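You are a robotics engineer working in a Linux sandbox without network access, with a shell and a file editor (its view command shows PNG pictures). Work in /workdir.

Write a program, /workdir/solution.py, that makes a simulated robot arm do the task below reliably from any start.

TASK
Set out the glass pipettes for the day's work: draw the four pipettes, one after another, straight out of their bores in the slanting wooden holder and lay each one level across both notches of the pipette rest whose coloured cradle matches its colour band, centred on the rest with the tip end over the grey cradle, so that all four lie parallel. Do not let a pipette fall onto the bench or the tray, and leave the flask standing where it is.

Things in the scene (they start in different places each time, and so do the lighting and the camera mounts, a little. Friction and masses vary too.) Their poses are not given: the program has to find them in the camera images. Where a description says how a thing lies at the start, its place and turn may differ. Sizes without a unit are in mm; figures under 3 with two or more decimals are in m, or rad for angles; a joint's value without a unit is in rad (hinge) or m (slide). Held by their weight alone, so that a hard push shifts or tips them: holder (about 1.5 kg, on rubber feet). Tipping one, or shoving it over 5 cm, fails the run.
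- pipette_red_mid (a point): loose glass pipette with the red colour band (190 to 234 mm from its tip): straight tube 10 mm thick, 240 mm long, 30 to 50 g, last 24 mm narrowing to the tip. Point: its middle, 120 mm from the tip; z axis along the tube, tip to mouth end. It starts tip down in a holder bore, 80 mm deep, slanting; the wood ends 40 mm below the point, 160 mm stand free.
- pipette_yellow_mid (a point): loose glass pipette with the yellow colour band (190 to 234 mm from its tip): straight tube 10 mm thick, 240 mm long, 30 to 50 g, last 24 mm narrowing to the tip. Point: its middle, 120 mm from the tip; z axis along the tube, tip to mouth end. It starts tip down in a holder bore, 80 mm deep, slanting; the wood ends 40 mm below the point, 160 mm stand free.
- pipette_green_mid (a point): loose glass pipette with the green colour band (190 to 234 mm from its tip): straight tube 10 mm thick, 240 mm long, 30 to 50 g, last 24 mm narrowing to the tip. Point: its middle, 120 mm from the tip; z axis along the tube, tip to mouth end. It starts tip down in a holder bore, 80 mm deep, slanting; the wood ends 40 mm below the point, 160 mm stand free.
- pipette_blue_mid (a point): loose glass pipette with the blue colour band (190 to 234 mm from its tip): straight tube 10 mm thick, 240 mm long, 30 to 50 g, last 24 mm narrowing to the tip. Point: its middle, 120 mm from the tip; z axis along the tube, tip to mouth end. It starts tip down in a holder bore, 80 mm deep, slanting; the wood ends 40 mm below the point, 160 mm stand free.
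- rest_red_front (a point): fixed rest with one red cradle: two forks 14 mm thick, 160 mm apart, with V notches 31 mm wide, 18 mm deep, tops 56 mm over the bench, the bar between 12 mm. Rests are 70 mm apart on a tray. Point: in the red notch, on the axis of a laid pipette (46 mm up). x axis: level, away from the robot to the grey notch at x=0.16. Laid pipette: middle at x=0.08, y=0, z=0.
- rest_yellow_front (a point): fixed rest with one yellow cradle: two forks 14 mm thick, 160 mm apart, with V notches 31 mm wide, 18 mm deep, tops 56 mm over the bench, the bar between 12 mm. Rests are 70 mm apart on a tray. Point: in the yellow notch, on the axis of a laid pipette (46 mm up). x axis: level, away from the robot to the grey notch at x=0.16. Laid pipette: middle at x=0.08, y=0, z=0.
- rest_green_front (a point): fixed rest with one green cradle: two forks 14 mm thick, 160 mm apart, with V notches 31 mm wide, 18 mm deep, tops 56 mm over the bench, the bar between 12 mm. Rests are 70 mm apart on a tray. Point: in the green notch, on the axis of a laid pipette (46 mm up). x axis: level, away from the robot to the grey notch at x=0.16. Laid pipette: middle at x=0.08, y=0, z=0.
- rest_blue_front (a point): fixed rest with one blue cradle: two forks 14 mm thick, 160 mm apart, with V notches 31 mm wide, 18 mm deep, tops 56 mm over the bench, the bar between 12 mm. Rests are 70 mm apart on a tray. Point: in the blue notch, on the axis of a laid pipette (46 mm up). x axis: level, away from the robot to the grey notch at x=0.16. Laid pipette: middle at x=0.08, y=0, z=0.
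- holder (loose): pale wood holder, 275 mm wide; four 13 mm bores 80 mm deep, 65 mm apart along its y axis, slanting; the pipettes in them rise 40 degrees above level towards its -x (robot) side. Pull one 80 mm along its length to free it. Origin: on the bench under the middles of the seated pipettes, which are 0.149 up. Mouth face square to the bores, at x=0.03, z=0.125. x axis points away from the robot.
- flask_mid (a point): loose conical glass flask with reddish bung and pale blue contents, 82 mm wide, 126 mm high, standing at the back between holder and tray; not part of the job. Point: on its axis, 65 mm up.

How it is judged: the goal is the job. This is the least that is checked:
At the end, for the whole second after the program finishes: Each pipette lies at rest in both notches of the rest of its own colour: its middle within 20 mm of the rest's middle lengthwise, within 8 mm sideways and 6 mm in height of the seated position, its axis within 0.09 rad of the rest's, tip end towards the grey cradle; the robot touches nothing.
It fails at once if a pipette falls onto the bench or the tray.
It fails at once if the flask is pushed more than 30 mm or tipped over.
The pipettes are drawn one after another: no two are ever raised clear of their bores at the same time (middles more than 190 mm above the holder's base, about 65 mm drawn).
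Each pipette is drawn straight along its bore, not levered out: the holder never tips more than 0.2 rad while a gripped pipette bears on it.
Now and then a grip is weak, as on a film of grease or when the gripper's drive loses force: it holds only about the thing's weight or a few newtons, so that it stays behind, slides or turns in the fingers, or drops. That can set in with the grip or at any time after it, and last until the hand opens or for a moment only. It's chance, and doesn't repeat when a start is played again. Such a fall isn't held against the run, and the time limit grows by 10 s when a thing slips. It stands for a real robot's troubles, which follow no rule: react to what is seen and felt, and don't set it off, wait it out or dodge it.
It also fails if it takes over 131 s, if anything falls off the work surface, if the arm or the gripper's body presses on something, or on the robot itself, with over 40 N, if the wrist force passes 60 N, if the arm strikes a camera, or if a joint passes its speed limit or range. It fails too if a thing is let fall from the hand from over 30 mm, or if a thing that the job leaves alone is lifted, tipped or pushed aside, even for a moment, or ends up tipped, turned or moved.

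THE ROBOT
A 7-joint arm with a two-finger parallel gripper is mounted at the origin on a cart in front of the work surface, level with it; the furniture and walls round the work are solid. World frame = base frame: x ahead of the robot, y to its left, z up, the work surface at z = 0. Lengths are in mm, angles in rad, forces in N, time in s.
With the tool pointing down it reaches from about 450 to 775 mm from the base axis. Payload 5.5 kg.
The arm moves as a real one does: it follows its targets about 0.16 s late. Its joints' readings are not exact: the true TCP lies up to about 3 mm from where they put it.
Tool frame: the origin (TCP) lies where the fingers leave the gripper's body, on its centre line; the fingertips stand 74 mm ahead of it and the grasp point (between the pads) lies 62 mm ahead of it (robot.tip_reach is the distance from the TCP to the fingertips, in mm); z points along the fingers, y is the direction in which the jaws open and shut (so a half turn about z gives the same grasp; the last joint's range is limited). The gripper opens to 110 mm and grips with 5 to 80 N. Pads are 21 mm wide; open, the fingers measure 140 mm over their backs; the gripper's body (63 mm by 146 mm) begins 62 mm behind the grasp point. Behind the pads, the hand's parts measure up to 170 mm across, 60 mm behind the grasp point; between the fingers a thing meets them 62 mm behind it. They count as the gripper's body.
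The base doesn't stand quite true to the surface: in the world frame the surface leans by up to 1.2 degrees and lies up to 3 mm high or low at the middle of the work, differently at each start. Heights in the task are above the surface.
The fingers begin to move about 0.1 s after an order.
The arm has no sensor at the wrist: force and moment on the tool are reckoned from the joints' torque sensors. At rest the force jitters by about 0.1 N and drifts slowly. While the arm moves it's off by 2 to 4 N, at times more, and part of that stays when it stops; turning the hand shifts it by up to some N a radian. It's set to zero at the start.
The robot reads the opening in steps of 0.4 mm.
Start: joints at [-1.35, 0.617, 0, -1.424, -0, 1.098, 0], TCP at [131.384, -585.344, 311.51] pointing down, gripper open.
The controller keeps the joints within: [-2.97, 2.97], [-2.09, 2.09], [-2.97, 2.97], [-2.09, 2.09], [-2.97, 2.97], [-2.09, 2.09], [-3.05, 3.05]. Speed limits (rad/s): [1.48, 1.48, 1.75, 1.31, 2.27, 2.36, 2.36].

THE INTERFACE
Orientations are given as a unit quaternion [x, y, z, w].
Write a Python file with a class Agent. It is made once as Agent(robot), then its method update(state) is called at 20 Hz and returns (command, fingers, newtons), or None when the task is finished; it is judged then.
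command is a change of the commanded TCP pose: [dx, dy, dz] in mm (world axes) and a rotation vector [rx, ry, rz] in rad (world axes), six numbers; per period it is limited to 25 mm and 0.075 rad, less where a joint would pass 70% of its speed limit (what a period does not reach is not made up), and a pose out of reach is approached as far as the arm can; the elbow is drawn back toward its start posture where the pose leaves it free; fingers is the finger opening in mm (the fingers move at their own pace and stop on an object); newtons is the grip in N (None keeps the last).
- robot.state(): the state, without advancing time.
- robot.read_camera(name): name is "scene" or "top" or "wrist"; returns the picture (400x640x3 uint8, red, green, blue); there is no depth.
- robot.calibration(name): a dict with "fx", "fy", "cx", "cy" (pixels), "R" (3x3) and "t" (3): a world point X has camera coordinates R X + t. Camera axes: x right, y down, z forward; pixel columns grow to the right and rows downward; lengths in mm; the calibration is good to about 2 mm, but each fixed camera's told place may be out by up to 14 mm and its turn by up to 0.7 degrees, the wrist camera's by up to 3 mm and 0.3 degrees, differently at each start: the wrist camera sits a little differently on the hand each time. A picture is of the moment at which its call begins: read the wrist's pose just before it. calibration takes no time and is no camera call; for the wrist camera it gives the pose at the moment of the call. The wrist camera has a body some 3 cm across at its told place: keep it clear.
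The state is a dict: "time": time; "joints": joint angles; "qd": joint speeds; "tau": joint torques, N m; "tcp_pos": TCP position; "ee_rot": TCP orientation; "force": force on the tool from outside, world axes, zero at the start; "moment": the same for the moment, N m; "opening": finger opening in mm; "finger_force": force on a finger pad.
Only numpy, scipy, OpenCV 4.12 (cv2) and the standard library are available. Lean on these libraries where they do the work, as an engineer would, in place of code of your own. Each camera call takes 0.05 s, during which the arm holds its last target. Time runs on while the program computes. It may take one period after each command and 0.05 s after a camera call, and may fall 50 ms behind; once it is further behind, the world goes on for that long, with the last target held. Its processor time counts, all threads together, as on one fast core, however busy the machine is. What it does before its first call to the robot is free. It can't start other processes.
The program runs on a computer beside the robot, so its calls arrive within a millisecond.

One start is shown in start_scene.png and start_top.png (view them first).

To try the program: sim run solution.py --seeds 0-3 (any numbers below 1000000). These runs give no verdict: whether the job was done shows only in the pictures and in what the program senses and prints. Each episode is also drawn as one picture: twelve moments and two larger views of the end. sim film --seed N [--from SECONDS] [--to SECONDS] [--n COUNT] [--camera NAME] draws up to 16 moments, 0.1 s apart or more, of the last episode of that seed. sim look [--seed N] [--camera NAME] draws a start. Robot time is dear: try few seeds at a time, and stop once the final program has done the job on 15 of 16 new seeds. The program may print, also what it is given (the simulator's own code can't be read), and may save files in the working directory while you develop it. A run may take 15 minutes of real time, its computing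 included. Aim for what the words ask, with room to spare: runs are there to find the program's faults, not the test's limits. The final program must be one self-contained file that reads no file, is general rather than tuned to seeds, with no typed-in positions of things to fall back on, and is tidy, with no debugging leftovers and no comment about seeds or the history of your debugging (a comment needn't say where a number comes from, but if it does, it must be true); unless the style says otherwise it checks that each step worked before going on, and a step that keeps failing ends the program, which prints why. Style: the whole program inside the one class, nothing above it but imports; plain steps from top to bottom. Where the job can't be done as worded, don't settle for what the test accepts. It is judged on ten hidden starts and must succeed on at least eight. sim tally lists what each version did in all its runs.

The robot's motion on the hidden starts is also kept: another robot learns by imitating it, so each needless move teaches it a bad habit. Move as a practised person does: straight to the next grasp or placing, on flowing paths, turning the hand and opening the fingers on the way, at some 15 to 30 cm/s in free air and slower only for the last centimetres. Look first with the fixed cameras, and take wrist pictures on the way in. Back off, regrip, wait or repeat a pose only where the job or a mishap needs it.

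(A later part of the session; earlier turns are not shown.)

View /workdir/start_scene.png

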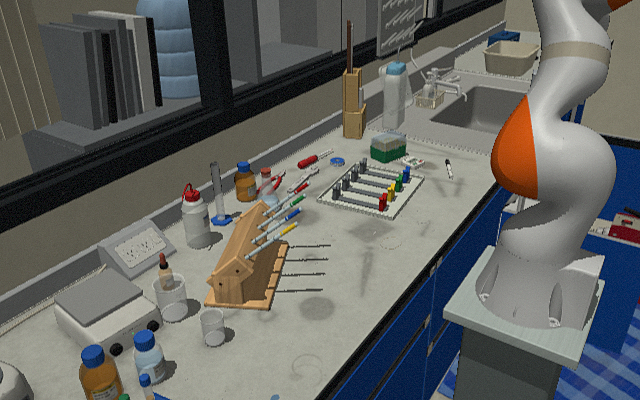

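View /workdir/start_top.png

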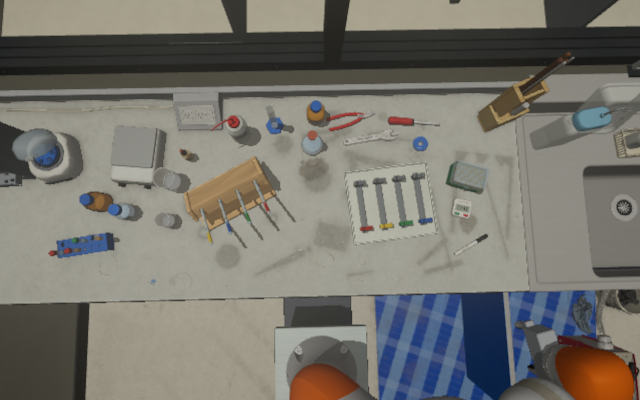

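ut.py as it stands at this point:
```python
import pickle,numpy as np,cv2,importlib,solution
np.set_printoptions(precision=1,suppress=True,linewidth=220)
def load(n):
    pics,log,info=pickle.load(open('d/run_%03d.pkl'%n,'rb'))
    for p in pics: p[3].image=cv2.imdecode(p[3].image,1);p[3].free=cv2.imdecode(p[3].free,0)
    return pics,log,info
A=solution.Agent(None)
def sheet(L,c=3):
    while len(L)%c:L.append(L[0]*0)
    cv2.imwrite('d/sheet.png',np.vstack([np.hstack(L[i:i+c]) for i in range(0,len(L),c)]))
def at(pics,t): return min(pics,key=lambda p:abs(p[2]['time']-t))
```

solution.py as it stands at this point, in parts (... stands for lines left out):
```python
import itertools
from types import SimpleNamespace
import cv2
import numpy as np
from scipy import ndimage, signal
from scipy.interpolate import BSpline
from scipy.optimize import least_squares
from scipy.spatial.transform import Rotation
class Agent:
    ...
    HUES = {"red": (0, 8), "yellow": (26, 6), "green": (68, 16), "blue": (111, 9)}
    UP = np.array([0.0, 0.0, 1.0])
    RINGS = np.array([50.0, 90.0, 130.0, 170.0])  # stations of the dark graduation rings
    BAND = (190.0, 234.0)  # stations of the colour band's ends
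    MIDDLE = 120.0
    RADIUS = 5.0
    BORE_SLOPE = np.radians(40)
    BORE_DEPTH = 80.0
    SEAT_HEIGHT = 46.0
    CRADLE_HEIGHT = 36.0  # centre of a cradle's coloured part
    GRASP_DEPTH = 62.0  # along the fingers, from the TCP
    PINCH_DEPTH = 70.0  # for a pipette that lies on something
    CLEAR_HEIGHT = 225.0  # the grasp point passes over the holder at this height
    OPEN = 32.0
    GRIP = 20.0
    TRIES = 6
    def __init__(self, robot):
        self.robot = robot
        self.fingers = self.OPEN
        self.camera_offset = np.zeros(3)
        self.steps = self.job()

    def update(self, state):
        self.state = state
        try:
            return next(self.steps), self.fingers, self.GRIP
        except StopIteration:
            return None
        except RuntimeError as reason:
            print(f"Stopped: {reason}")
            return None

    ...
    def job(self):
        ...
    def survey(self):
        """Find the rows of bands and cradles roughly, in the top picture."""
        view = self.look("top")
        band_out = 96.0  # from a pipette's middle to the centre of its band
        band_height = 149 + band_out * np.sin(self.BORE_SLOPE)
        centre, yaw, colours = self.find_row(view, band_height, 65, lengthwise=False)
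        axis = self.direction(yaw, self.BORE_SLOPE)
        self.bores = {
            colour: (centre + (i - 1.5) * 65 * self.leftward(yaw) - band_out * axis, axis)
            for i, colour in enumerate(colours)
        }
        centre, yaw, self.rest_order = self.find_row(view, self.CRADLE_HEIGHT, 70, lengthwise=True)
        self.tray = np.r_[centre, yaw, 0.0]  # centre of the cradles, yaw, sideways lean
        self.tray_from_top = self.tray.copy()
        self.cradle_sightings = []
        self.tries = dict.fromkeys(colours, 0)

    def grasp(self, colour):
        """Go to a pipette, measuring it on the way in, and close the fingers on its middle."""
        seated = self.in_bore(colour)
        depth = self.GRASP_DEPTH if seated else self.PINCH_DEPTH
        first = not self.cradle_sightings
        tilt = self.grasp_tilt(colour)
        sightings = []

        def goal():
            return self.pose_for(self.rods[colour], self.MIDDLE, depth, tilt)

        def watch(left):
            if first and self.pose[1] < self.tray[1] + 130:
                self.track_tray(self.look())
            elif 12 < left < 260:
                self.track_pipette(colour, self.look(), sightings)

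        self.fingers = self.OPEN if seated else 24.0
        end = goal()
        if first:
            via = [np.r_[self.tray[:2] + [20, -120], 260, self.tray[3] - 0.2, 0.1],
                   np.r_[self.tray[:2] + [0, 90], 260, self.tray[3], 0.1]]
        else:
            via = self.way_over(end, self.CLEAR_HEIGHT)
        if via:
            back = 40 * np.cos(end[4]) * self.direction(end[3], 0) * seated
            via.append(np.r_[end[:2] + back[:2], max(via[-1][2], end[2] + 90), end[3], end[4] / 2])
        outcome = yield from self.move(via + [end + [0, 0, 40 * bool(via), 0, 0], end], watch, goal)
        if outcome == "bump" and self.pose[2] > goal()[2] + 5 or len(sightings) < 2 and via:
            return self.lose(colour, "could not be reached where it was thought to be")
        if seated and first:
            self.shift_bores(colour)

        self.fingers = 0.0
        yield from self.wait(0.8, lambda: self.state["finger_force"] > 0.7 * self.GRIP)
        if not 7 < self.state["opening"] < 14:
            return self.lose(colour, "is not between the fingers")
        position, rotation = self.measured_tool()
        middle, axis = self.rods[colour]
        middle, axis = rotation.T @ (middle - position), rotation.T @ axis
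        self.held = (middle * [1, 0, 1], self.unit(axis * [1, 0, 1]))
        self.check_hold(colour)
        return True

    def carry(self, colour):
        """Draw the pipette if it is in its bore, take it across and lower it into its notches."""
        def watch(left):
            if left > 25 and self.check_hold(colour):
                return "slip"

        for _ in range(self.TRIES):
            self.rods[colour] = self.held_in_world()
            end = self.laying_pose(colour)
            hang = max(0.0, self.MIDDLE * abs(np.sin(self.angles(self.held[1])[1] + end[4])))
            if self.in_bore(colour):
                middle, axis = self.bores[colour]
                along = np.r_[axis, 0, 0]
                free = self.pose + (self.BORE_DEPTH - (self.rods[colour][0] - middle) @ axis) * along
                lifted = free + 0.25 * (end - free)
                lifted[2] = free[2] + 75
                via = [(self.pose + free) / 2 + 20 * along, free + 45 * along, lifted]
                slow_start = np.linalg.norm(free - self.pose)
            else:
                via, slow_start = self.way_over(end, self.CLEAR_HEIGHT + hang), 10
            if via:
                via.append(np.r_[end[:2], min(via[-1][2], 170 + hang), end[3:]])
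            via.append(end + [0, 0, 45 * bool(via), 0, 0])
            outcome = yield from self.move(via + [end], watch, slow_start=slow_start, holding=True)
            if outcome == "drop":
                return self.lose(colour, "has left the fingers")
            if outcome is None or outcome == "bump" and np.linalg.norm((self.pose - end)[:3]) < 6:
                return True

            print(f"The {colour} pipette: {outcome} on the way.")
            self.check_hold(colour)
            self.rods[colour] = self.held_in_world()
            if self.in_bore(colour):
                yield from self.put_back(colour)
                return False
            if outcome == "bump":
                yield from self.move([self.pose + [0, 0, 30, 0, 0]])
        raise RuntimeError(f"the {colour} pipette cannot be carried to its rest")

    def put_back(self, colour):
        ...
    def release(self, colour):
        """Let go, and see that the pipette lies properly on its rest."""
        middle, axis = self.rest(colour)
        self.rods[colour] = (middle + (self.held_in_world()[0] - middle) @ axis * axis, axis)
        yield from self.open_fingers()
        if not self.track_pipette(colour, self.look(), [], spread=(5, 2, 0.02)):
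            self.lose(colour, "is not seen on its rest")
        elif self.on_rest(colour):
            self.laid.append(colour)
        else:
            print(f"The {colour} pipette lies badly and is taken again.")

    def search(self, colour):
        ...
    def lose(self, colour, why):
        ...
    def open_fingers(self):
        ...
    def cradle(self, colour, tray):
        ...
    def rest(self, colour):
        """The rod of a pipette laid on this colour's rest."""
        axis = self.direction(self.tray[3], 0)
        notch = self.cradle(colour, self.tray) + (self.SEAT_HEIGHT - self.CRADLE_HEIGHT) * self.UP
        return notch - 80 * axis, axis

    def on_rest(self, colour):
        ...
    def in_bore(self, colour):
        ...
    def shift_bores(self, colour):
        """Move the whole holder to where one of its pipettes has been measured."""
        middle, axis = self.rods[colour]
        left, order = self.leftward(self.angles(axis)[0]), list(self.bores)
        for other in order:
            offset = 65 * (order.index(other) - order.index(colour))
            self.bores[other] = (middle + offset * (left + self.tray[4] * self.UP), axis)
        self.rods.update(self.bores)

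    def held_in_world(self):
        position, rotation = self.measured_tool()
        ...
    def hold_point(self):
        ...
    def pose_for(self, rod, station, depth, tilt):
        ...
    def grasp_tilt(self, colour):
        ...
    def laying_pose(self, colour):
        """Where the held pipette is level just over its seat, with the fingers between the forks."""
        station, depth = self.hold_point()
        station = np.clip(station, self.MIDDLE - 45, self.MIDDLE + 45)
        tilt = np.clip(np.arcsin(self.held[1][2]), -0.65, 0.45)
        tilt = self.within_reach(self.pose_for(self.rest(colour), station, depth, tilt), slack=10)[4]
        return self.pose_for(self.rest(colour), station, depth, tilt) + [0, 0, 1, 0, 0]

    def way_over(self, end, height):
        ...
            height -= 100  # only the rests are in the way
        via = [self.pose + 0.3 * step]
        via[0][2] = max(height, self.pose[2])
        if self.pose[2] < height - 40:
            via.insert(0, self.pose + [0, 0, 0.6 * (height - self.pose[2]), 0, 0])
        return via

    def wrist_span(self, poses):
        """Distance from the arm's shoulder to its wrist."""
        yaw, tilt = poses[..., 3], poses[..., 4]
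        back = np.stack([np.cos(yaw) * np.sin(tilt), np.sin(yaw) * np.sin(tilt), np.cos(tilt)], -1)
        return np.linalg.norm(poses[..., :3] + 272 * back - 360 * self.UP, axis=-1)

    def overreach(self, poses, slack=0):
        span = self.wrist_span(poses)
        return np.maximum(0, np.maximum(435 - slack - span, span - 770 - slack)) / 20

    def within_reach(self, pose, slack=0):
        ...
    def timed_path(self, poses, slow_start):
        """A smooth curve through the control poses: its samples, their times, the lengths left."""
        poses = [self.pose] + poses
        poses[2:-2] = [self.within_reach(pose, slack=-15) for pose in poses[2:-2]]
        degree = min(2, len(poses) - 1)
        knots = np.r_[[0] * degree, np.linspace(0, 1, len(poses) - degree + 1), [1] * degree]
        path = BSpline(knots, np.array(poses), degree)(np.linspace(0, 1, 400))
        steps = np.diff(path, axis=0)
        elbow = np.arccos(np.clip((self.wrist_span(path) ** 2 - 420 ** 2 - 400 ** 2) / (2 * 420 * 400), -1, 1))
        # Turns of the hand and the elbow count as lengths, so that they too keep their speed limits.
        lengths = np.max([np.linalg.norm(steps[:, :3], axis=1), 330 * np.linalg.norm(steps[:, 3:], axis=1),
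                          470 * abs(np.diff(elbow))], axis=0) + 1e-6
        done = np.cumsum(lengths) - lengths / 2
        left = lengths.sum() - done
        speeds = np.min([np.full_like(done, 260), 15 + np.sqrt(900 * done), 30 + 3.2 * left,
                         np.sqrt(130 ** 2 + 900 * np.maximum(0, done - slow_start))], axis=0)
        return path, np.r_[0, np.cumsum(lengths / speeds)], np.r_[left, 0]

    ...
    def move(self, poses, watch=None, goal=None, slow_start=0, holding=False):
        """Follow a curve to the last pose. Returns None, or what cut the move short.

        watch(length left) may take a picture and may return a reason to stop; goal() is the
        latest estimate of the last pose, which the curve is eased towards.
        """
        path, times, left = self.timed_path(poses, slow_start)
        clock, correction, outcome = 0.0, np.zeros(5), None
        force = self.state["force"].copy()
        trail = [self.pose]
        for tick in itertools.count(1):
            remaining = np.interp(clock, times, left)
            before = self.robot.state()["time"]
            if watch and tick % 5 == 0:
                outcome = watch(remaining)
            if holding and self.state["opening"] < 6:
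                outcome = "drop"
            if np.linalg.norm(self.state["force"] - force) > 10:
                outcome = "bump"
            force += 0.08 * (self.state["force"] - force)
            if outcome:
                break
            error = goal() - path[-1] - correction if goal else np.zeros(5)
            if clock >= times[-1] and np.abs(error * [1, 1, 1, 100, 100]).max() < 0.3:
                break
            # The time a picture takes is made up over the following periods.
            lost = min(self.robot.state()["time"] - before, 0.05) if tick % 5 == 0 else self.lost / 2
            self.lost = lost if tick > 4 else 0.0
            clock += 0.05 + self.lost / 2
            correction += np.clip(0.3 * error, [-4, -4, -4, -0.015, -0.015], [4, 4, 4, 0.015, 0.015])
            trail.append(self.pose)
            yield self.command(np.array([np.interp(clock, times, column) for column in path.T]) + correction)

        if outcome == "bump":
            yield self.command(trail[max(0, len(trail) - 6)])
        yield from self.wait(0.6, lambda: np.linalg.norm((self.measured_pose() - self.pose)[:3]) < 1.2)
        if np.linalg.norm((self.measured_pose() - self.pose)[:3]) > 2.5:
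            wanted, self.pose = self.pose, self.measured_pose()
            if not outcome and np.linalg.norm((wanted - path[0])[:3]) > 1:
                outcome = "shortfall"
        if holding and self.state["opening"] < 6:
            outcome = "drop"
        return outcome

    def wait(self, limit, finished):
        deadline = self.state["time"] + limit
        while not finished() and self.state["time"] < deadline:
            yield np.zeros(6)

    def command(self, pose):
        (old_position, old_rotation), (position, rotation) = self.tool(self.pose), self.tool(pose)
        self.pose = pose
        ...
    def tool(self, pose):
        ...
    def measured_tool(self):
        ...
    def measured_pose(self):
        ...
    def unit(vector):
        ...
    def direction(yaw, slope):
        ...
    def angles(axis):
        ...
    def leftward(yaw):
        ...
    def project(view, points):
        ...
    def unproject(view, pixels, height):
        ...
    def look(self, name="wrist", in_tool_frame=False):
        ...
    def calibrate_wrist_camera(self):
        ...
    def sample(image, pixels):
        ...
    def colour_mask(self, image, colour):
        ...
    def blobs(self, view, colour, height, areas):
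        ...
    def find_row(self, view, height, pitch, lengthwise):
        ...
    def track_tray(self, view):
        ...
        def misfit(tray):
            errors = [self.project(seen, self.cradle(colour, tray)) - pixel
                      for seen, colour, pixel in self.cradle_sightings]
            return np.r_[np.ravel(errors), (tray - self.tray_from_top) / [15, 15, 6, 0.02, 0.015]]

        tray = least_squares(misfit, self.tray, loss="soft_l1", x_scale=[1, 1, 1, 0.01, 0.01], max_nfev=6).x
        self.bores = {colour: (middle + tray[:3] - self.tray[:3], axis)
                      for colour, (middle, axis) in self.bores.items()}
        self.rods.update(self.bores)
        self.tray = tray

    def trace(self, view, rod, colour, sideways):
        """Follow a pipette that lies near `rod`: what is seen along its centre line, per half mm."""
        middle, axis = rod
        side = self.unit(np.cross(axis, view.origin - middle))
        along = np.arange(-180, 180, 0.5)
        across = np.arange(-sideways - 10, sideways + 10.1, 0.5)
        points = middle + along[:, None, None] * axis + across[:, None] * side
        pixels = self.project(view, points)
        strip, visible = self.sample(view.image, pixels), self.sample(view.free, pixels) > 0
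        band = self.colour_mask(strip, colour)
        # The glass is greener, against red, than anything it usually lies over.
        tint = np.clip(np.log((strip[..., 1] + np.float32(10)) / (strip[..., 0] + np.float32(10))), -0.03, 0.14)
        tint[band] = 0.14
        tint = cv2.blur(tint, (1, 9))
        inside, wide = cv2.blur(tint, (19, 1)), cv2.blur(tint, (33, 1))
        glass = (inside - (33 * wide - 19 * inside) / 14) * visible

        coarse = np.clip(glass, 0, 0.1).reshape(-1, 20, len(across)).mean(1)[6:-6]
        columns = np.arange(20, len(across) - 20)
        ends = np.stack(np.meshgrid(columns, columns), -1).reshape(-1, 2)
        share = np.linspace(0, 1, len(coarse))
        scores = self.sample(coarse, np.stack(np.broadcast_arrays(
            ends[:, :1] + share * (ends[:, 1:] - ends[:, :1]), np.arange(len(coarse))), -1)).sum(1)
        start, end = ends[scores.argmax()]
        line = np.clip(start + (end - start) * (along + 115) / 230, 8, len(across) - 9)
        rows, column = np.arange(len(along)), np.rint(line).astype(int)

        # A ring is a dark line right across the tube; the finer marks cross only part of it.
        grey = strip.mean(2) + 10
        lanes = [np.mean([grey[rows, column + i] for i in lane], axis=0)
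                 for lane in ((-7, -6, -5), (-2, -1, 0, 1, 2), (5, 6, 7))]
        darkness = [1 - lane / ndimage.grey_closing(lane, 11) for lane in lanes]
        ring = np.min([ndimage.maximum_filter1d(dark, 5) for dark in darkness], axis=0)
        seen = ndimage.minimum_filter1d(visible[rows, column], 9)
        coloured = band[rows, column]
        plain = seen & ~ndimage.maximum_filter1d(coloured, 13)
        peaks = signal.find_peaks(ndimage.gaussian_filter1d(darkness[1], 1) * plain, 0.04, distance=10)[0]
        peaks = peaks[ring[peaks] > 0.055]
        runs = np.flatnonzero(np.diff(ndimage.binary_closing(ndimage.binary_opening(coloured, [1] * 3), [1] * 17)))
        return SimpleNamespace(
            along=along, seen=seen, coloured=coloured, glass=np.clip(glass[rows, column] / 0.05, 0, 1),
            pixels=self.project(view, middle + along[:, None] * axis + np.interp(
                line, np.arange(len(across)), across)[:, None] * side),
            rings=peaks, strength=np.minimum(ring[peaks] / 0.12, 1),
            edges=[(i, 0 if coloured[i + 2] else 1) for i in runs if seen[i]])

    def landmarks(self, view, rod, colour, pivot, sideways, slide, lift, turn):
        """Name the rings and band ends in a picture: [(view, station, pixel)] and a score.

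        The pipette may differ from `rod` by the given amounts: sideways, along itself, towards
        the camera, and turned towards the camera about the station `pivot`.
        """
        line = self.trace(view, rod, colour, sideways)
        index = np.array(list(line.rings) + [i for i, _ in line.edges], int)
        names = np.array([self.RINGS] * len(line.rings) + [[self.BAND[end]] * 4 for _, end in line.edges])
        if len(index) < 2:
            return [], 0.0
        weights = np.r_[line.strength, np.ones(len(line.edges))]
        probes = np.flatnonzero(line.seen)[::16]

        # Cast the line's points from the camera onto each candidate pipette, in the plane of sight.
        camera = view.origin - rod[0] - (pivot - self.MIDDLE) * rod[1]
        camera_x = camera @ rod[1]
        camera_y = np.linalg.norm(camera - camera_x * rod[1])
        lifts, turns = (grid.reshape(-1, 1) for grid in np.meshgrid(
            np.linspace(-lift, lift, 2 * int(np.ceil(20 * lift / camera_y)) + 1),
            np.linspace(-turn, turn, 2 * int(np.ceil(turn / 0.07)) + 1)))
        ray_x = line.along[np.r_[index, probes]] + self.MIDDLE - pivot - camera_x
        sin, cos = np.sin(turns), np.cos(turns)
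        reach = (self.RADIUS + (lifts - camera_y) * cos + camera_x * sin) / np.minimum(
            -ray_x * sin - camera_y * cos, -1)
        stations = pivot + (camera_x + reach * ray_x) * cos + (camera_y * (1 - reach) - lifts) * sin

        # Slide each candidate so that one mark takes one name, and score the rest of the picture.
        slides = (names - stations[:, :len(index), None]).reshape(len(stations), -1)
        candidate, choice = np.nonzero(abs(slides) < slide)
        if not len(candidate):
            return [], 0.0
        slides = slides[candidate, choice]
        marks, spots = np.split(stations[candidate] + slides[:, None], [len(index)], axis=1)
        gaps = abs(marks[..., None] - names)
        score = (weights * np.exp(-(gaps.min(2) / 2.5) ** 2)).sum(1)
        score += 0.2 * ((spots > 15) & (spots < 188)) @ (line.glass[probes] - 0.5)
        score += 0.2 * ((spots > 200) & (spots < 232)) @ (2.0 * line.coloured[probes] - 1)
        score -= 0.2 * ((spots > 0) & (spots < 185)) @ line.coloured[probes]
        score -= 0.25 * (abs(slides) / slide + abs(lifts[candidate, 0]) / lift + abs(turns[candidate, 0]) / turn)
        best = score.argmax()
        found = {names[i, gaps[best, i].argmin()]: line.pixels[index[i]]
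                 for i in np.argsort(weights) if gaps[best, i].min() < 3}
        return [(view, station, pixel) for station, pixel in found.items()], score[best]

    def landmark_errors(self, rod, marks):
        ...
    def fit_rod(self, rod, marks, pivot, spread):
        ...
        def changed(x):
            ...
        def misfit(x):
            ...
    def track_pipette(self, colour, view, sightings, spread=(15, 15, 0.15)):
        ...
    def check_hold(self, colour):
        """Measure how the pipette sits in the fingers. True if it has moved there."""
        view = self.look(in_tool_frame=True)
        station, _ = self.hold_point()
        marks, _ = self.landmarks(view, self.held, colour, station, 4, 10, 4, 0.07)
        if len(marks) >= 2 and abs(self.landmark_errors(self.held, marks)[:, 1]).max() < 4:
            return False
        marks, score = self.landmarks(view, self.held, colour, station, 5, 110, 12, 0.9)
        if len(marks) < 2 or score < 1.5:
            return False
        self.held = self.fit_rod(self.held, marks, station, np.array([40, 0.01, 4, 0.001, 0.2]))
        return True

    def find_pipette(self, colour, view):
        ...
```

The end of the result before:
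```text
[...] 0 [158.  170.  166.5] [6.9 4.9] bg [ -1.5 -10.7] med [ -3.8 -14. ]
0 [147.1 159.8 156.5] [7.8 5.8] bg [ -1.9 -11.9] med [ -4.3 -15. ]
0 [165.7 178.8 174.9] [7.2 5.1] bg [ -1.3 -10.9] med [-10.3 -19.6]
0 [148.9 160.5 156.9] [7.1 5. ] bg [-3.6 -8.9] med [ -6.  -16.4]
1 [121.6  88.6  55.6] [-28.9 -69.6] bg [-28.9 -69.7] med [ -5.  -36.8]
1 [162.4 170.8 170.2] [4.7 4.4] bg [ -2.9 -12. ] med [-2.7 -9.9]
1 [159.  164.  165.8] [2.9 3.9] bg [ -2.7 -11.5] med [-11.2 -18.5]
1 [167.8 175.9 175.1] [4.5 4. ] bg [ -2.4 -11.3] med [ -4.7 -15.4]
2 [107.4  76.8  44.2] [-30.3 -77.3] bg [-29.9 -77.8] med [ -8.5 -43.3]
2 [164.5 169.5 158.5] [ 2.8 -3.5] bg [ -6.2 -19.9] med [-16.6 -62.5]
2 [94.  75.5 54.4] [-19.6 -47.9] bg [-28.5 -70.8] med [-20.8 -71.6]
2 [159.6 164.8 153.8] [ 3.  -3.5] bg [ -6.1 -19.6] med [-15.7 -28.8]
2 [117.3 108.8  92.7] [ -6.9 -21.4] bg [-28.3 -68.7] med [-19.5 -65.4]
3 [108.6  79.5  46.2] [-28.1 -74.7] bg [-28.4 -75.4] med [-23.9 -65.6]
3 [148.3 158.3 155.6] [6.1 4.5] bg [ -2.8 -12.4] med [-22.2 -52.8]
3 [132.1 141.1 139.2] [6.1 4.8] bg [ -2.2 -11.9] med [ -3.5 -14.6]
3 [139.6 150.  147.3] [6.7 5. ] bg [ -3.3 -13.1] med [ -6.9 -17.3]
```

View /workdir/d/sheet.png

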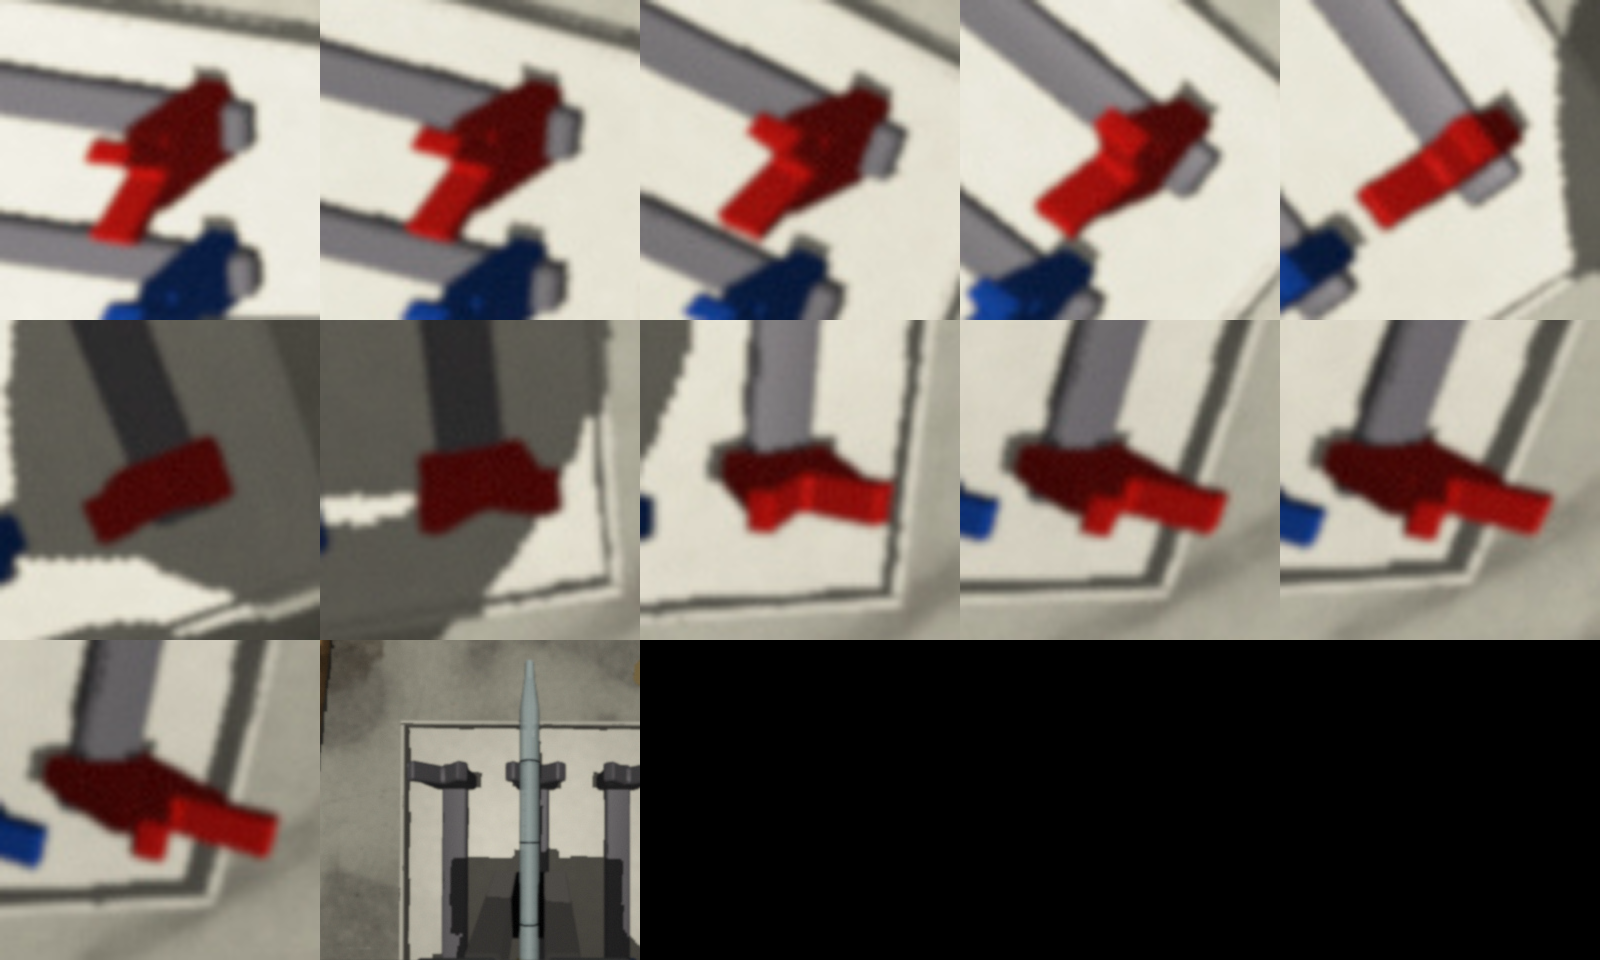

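```bash
cd /workdir; cat > a5.py <<'E'
from ut import *
from scipy.optimize import least_squares
np.set_printoptions(precision=2)
D=[]
for n in range(4):
    pics,log,info=load(n);A.rest_order=info['order'];tr=info['tray'];S=[]
    for p in pics[2:14]:
        if p[0]=='w':
            v=p[3]
            for c in A.rest_order:
                e=A.cradle(c,tr)
                for ce,_,px,whole in A.blobs(v,c,e[2],(400,3000)):
                    if whole and np.linalg.norm(ce-e)<20:
                        o=(px-36).astype(int);m=np.pad(A.colour_mask(v.image,c),40)[o[1]+40:o[1]+112,o[0]+40:o[0]+112]
                        S.append((v,c,o,cv2.GaussianBlur(m.astype('f4'),(0,0),1),px))
    D.append((info['order'],tr,S))
def render(v,c,o,tr,sh):
    wb,zb,ww,zw,y1,z1,yt,th=sh
    H=np.array([(wb,zb),(ww,zw),(y1,z1),(yt,56)]);P=np.r_[H,[(0,38)],H[::-1]*[-1,1]]
    l=A.leftward(tr[3]);a=A.direction(tr[3],0);X=A.cradle(c,tr)+P[:,:1]*l+(P[:,1:]-36)*A.UP
    U=[((A.project(v,X+s*th*a)-o+.5)*8-.5) for s in(-1,1)];im=np.zeros((576,576),'u1')
    f=lambda q:cv2.fillPoly(im,[np.rint(q*16).astype('i4')],255,cv2.LINE_8,4)
    f(U[0]);f(U[1])
    for i in range(len(P)):f(np.array([U[0][i-1],U[0][i],U[1][i],U[1][i-1]]))
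    return cv2.GaussianBlur(cv2.resize(im,(72,72),interpolation=cv2.INTER_AREA).astype('f4')/255,(0,0),1)
sc=np.array([1,1,1,.01,.01])
def res(x):
    R=[]
    for k,(A.rest_order,tr,S) in enumerate(D):
        R+=[(render(v,c,o,tr+x[8+5*k:13+5*k]*sc,x[:8])-m)[::2,::2].ravel() for v,c,o,m,_ in S]
    return np.concatenate(R)
x=np.r_[15,6,11,36,20,52,16,7,np.zeros(20)]
for it in range(7):
    r=res(x);J=np.array([(res(x+.4*e)-r)/.4 for e in np.eye(28)]).T
    x-=np.linalg.solve(J.T@J+.3*np.eye(28),J.T@r);print((r**2).sum(),x[:8])
print(x[8:].reshape(4,5))
A.rest_order,tr,S=D[0]
sheet([cv2.resize(np.dstack([render(v,c,o,tr+x[8:13]*sc,x[:8]),m,m])*255,None,fx=3,fy=3) for v,c,o,m,_ in S],7)
E
python3 a5.py
```

View /workdir/d/sheet.png

```text
3913.5195 [14.94  6.92 12.35 35.87 19.93 51.26 15.85  5.98]
2465.8955 [15.53  8.32 13.31 36.62 19.94 50.9  15.81  5.44]
1913.7476 [16.18  9.62 13.43 37.58 19.99 50.6  15.81  5.3 ]
1741.6443 [16.54 10.51 13.35 38.91 20.   50.51 15.82  5.31]
1692.983 [16.82 11.23 13.05 40.69 20.15 50.28 15.82  5.37]
1665.1542 [16.9  11.51 12.82 42.86 20.33 49.79 15.87  5.4 ]
1631.2642 [16.92 11.74 12.27 45.41 20.44 49.54 15.93  5.45]
[[-0.16  0.4   2.09  0.02 -0.31]
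 [ 0.02 -0.04  1.28  0.3  -0.76]
 [ 0.65  0.1   1.82  0.3  -0.02]
 [-0.25 -0.47  3.48  0.1   0.11]]
[ WARN:0@9.015] global loadsave.cpp:1063 imwrite_ Unsupported depth image for selected encoder is fallbacked to CV_8U.
```

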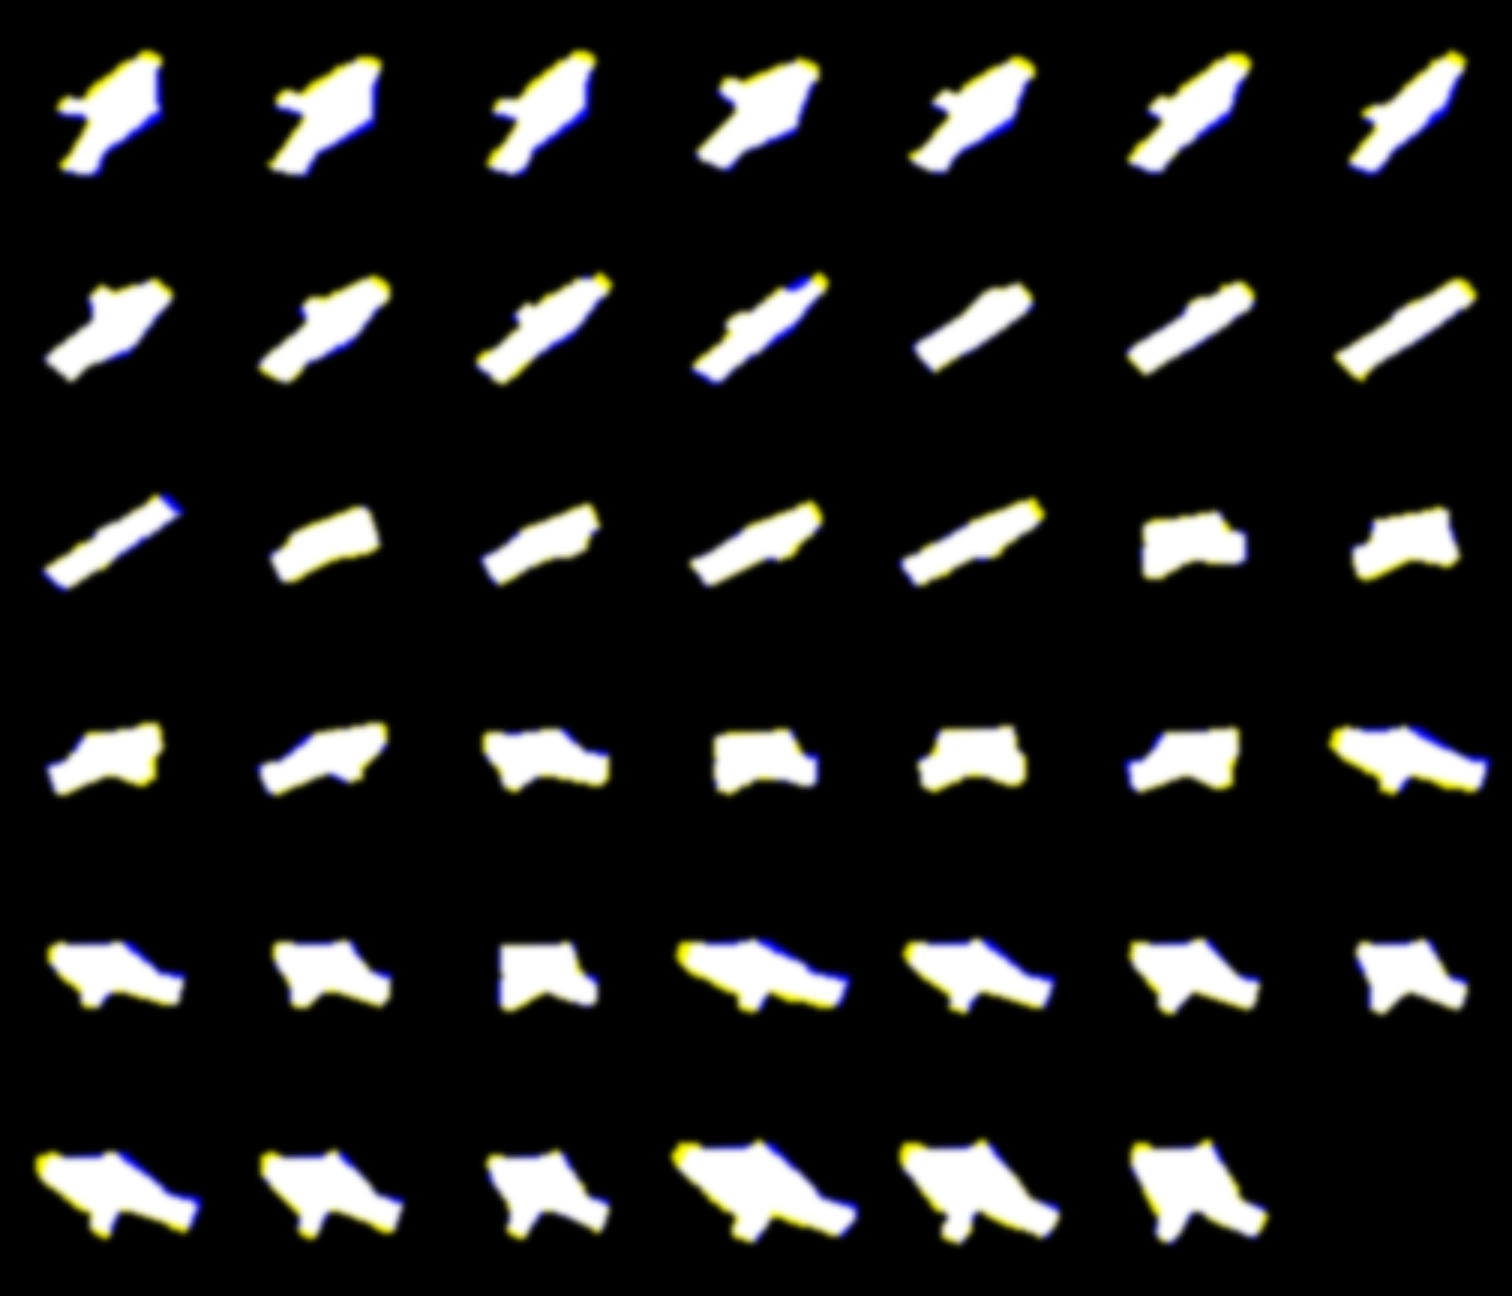

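```bash
cd /workdir; python3 - <<'E'
s=open('solution.py').read()
def rep(a,b):
    global s
    assert s.count(a)==1,(s.count(a),a)
    s=s.replace(a,b)
rep('''        # The glass is greener, against red, than anything it usually lies over.
        tint = np.clip(np.log((strip[..., 1] + np.float32(10)) / (strip[..., 0] + np.float32(10))), -0.03, 0.14)
        tint[band] = 0.14
        tint = cv2.blur(tint, (1, 9))
        inside, wide = cv2.blur(tint, (19, 1)), cv2.blur(tint, (33, 1))
        glass = (inside - (33 * wide - 19 * inside) / 14) * visible
''','''        # The glass is bluer than what lies on either side of it; wood is far redder and hides it.
        tint = np.log(strip + np.float32(10)) @ np.float32([-1, 0.5, 0.5])
        visible &= (tint > -0.3) | cv2.dilate(band.astype(np.uint8), np.ones((5, 1))).astype(bool)
        tint = cv2.blur(np.where(band, np.float32(0.15), np.clip(tint, -0.15, 0.15)), (1, 9))
        flank = cv2.blur(tint, (7, 1))
        left, right = np.roll(flank, 13, axis=1), np.roll(flank, -13, axis=1)
        glass = (cv2.blur(tint, (19, 1)) - (left + right) / 2 - abs(left - right) / 4) * visible
''')
rep("np.clip(glass, 0, 0.1)","np.clip(glass, 0, 0.2)")
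rep("glass[rows, column] / 0.05","glass[rows, column] / 0.06")
rep("seen = ndimage.minimum_filter1d(visible[rows, column], 9)","seen = ndimage.minimum_filter1d(visible[rows, column], 11)")
rep('''        score -= 0.25 * (abs(slides) / slide + abs(lifts[candidate, 0]) / lift + abs(turns[candidate, 0]) / turn)
''','''        score -= abs(slides) / 90 + 0.25 * (abs(lifts[candidate, 0]) / lift + abs(turns[candidate, 0]) / turn)
''')
rep('''        if len(marks) >= 2 and abs(self.landmark_errors(self.held, marks)[:, 1]).max() < 4:
''','''        if len(marks) >= 2 and np.sort(abs(self.landmark_errors(self.held, marks)[:, 1]))[1] < 5:
''')
# lean and feedback
rep('''        self.cradle_sightings = []
''','''        self.rest_slope = 0.0
        self.cradle_sightings = []
''')
rep("axis = self.direction(self.tray[3], 0)\n        notch","axis = self.direction(self.tray[3], self.rest_slope)\n        notch")
rep('''        self.rods.update(self.bores)

    def held_in''','''        self.rods.update(self.bores)
        self.rest_slope = self.angles(axis)[1] - self.BORE_SLOPE  # the bench leans under both

    def held_in''')
rep('''            self.laid.append(colour)
''','''            self.laid.append(colour)
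            error = self.rods[colour][0] - middle
            self.tray[:3] += 0.7 * (error - error @ axis * axis)
''')
rep("tilt = np.clip(np.arcsin(self.held[1][2]), -0.65, 0.45)","tilt = np.clip(self.rest_slope + np.arcsin(self.held[1][2]), -0.65, 0.45)")
rep("depth, tilt) + [0, 0, 1, 0, 0]","depth, tilt) + [0, 0, 2, 0, 0]")
# wrist
rep('''    def wrist_span(self, poses):
        """Distance from the arm's shoulder to its wrist."""
''','''    def wrist(self, poses):
        """Where the arm's wrist is, from its shoulder."""
''')
rep("return np.linalg.norm(poses[..., :3] + 272 * back - 360 * self.UP, axis=-1)","return poses[..., :3] + 272 * back - 360 * self.UP")
rep("span = self.wrist_span(poses)","span = np.linalg.norm(self.wrist(poses), axis=-1)")
rep('''        elbow = np.arccos(np.clip((self.wrist_span(path) ** 2 - 420 ** 2 - 400 ** 2) / (2 * 420 * 400), -1, 1))
        # Turns of the hand and the elbow count as lengths, so that they too keep their speed limits.
        lengths = np.max([np.linalg.norm(steps[:, :3], axis=1), 330 * np.linalg.norm(steps[:, 3:], axis=1),
                          470 * abs(np.diff(elbow))], axis=0) + 1e-6
''','''        wrist = self.wrist(path)
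        elbow = np.arccos(np.clip(((wrist ** 2).sum(1) - 420 ** 2 - 400 ** 2) / (2 * 420 * 400), -1, 1))
        base = np.arctan2(wrist[:, 1], wrist[:, 0])
        # Turns of hand, elbow and base count as lengths, so that they too keep their speed limits.
        lengths = np.max([np.linalg.norm(steps[:, :3], axis=1), 300 * np.linalg.norm(steps[:, 3:], axis=1),
                          450 * abs(np.diff(elbow)), 480 * abs(np.diff(base))], axis=0) + 1e-6
''')
a=s.index("        path, times, left = self.timed_path(poses, slow_start)");b=s.index("    def wait(")
s=s[:a]+'''        path, times, left = self.timed_path(poses, slow_start)
        clock, backlog, correction, outcome = 0.0, 0.0, np.zeros(5), None
        usual_force = self.state["force"].copy()
        trail = [self.pose]
        for tick in itertools.count(1):
            if watch and tick % 5 == 0:
                before = self.robot.state()["time"]
                outcome = watch(np.interp(clock, times, left))
                backlog += min(self.robot.state()["time"] - before, 0.05)
            if holding and self.state["opening"] < 6:
                outcome = "drop"
            if np.linalg.norm(self.state["force"] - usual_force) > 10:
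                outcome = "bump"
            usual_force += 0.08 * (self.state["force"] - usual_force)
            error = goal() - path[-1] - correction if goal else np.zeros(5)
            if outcome or clock >= times[-1] and abs(error * [1, 1, 1, 100, 100]).max() < 0.3:
                break
            # The time a picture took is made up over the next periods.
            catch_up = min(backlog, 0.017)
            clock, backlog = clock + 0.05 + catch_up, backlog - catch_up
            correction += np.clip(0.3 * error, [-4, -4, -4, -0.015, -0.015], [4, 4, 4, 0.015, 0.015])
            trail.append(self.pose)
            yield self.command(np.array([np.interp(clock, times, column) for column in path.T]) + correction)

        def lag():
            return np.linalg.norm((self.measured_pose() - self.pose)[:3])

        def pressing():
            return np.linalg.norm(self.state["force"] - usual_force) > 5

        if outcome != "bump":
            yield from self.wait(0.5, lambda: lag() < 1.5)
            if lag() > 1.5 and pressing():
                outcome = outcome or "bump"
            elif lag() > 3:
                self.pose, outcome = self.measured_pose(), outcome or "shortfall"
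        if outcome == "bump":
            # Take back the part of the path that the arm could not follow.
            reached = self.measured_pose()
            stop = np.argmin([np.linalg.norm((pose - reached)[:3]) for pose in trail])
            for pose in trail[max(stop - 1, 0):][::-1]:
                yield self.command(pose)
            yield from self.wait(0.3, lambda: lag() < 1)
        return "drop" if holding and self.state["opening"] < 6 else outcome

'''+s[b:]
a=s.index("        def watch(left):\n            if left > 25");b=s.index("            if self.in_bore(colour):\n                middle, axis = self.bores")
s=s[:a]+'''        def watch(left):
            if left < 25:
                return None
            moved = self.check_hold(colour)
            self.rods[colour] = self.held_in_world()
            if moved or self.state["finger_force"] < self.GRIP / 2:
                self.grip = 2 * self.GRIP
                if self.in_bore(colour) or abs(self.laying_pose(colour)[4] - end[4]) > 0.15:
                    return "slip"
            return None

        for _ in range(2 * self.TRIES):
            self.rods[colour] = self.held_in_world()
            end = self.laying_pose(colour)
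            hang = self.MIDDLE * abs(self.rods[colour][1][2])
'''+s[b:]
rep("outcome = yield from self.move(via + [end], watch, slow_start=slow_start, holding=True)","outcome = yield from self.move(via + [end], watch, lambda: self.laying_pose(colour),\n                                           slow_start, holding=True)")
rep('''                via, slow_start = self.way_over(end, self.CLEAR_HEIGHT + hang), 10
            if via:
                via.append(np.r_[end[:2], min(via[-1][2], 170 + hang), end[3:]])
''','''                via, slow_start = self.way_over(end, self.CLEAR_HEIGHT + hang), 10
            if via:
                via.append(np.r_[end[:2], min(via[-1][2], 190), end[3:]])
''')
rep("self.fingers, self.GRIP\n","self.fingers, self.grip\n")
rep("        self.fingers = self.OPEN\n        self.camera","        self.fingers, self.grip = self.OPEN, self.GRIP\n        self.camera")
rep("self.fingers = 0.0\n","self.fingers, self.grip = 0.0, self.GRIP\n")
open('solution.py','w').write(s)
E
cat > a6.py <<'E'
from ut import *
import sys,time
# replay hold checks and report the marks seen
for n in map(int,sys.argv[1:]):
    pics,log,info=load(n);out=[]
    for p in pics:
        if p[0]=='t' and p[6] is not None:
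            c=[k for k in p[5]][0];A.held=p[6];A.look=lambda **k:p[3];t=time.process_time()
            m,sc=A.landmarks(p[3],p[6],c,A.hold_point()[0],4,10,4,.07)
            r=A.check_hold(c);out.append('%d'%len(m)+(' [%.2f %.1f %.1f %.2f]'%(p[2]['time'],*A.hold_point(),A.held[1][2]) if r else ''))
    print(n,' '.join(out))
E
python3 a6.py 0 1 2 3
cat > clr.py <<'E'
from ut import *
import sys
# least clearance of pipette and fingers from a padded outline of the holder, and speeds
for n in map(int,sys.argv[1:]):
    pics,log,info=pickle.load(open('d/run_%03d.pkl'%n,'rb'));B=list(info['bores'].values());o=np.mean([b[0] for b in B],0);a=B[0][1];l=A.leftward(A.angles(a)[0]);u=np.cross(l,a);u*=np.sign(u[2])
    held=[(p[2]['time'],p[6]) for p in pics if p[0]=='t' and p[6] is not None];res=[];cur=None
    for st,p,_,f in log:
        A.robot=type('r',(),{'state':lambda s:st})();P,R=A.measured_tool()
        if f==0 and st['opening']<12:
            h=min(held,key=lambda h:abs(h[0]-st['time']))[1];X=P+(h[0]+np.linspace(-120,120,13)[:,None]*h[1])@R.T;k='pip'
            if min(np.linalg.norm(np.cross(X[0]-b[0],a)) for b in B)<6: continue
        else: X=P+np.array([(x,y,74) for x in(-11,11) for y in(-28,28)]+[(x,y,0) for x in(-32,32) for y in(-85,85)]+[(-95,0,-50)])@R.T;k='hand'
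        Q=np.c_[(X-o)@a+32,(X-o)@u-35,abs((X-o)@l)-138];d=np.linalg.norm(np.maximum(Q,0),axis=1).min()
        if k!=cur:res.append([k,d]);cur=k
        res[-1][1]=min(res[-1][1],d)
    print(n,[(k,round(d)) for k,d in res])
E
python3 clr.py 0 1 2 3
```

```text
0 2 2 2 3 3 3 3 3 3 3 2 2 2 3 3 3 3 3 3 3 3 2 2 2 3 3 3 3 3 3 3 3 3 3 2 2 2 3 2 2 2 2 3 2 2 2 2 3 2 2 2 2 2 2 2 2 2 2 2 2 2 2
1 2 2 2 3 3 3 3 3 3 3 2 2 3 3 3 3 3 3 3 3 3 3 2 2 3 3 3 3 3 3 3 3 3 3 3 2 2 3 3 2 2 2 3 3 3 3 3 3 3 3 3 3 3 3
2 2 2 2 3 3 3 3 3 3 3 3 3 2 2 2 3 3 3 3 3 3 3 3 2 2 2 3 2 2 2 2 3 3 3 3 3 3 3 3 2 2 2 3 [32.80 123.1 64.0 -0.33] 3 2 2 2 2 3 2 2 2 2 3 2 2 2 2 3 2 2 2 2 3 2 2 2 2 3 2
3 2 2 3 3 3 3 3 3 3 3 3 3 2 2 3 3 3 3 3 3 3 3 3 3 2 2 3 3 3 3 3 3 3 3 3 3 3 2 2 3 3 3 3 3 3 3 3 3 3 3
0 [('hand', 17), ('pip', 12), ('hand', 17), ('pip', 11), ('hand', 17), ('pip', 23), ('hand', 17), ('pip', 0), ('hand', 21), ('pip', 0), ('hand', 23), ('pip', 0), ('hand', 22), ('pip', 2), ('hand', 44)]
1 [('hand', 19), ('pip', 13), ('hand', 17), ('pip', 17), ('hand', 17), ('pip', 17), ('hand', 17), ('pip', 0), ('hand', 21), ('pip', 19), ('hand', 346)]
2 [('hand', 17), ('pip', 11), ('hand', 18), ('pip', 25), ('hand', 18), ('pip', 0), ('hand', 21), ('pip', 26), ('hand', 19), ('pip', 0), ('hand', 21), ('pip', 0), ('hand', 21), ('pip', 0), ('hand', 21), ('pip', 0), ('hand', 21), ('pip', 0), ('hand', 21)]
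3 [('hand', 18), ('pip', 11), ('hand', 17), ('pip', 12), ('hand', 16), ('pip', 10), ('hand', 16), ('pip', 11), ('hand', 159)]
```

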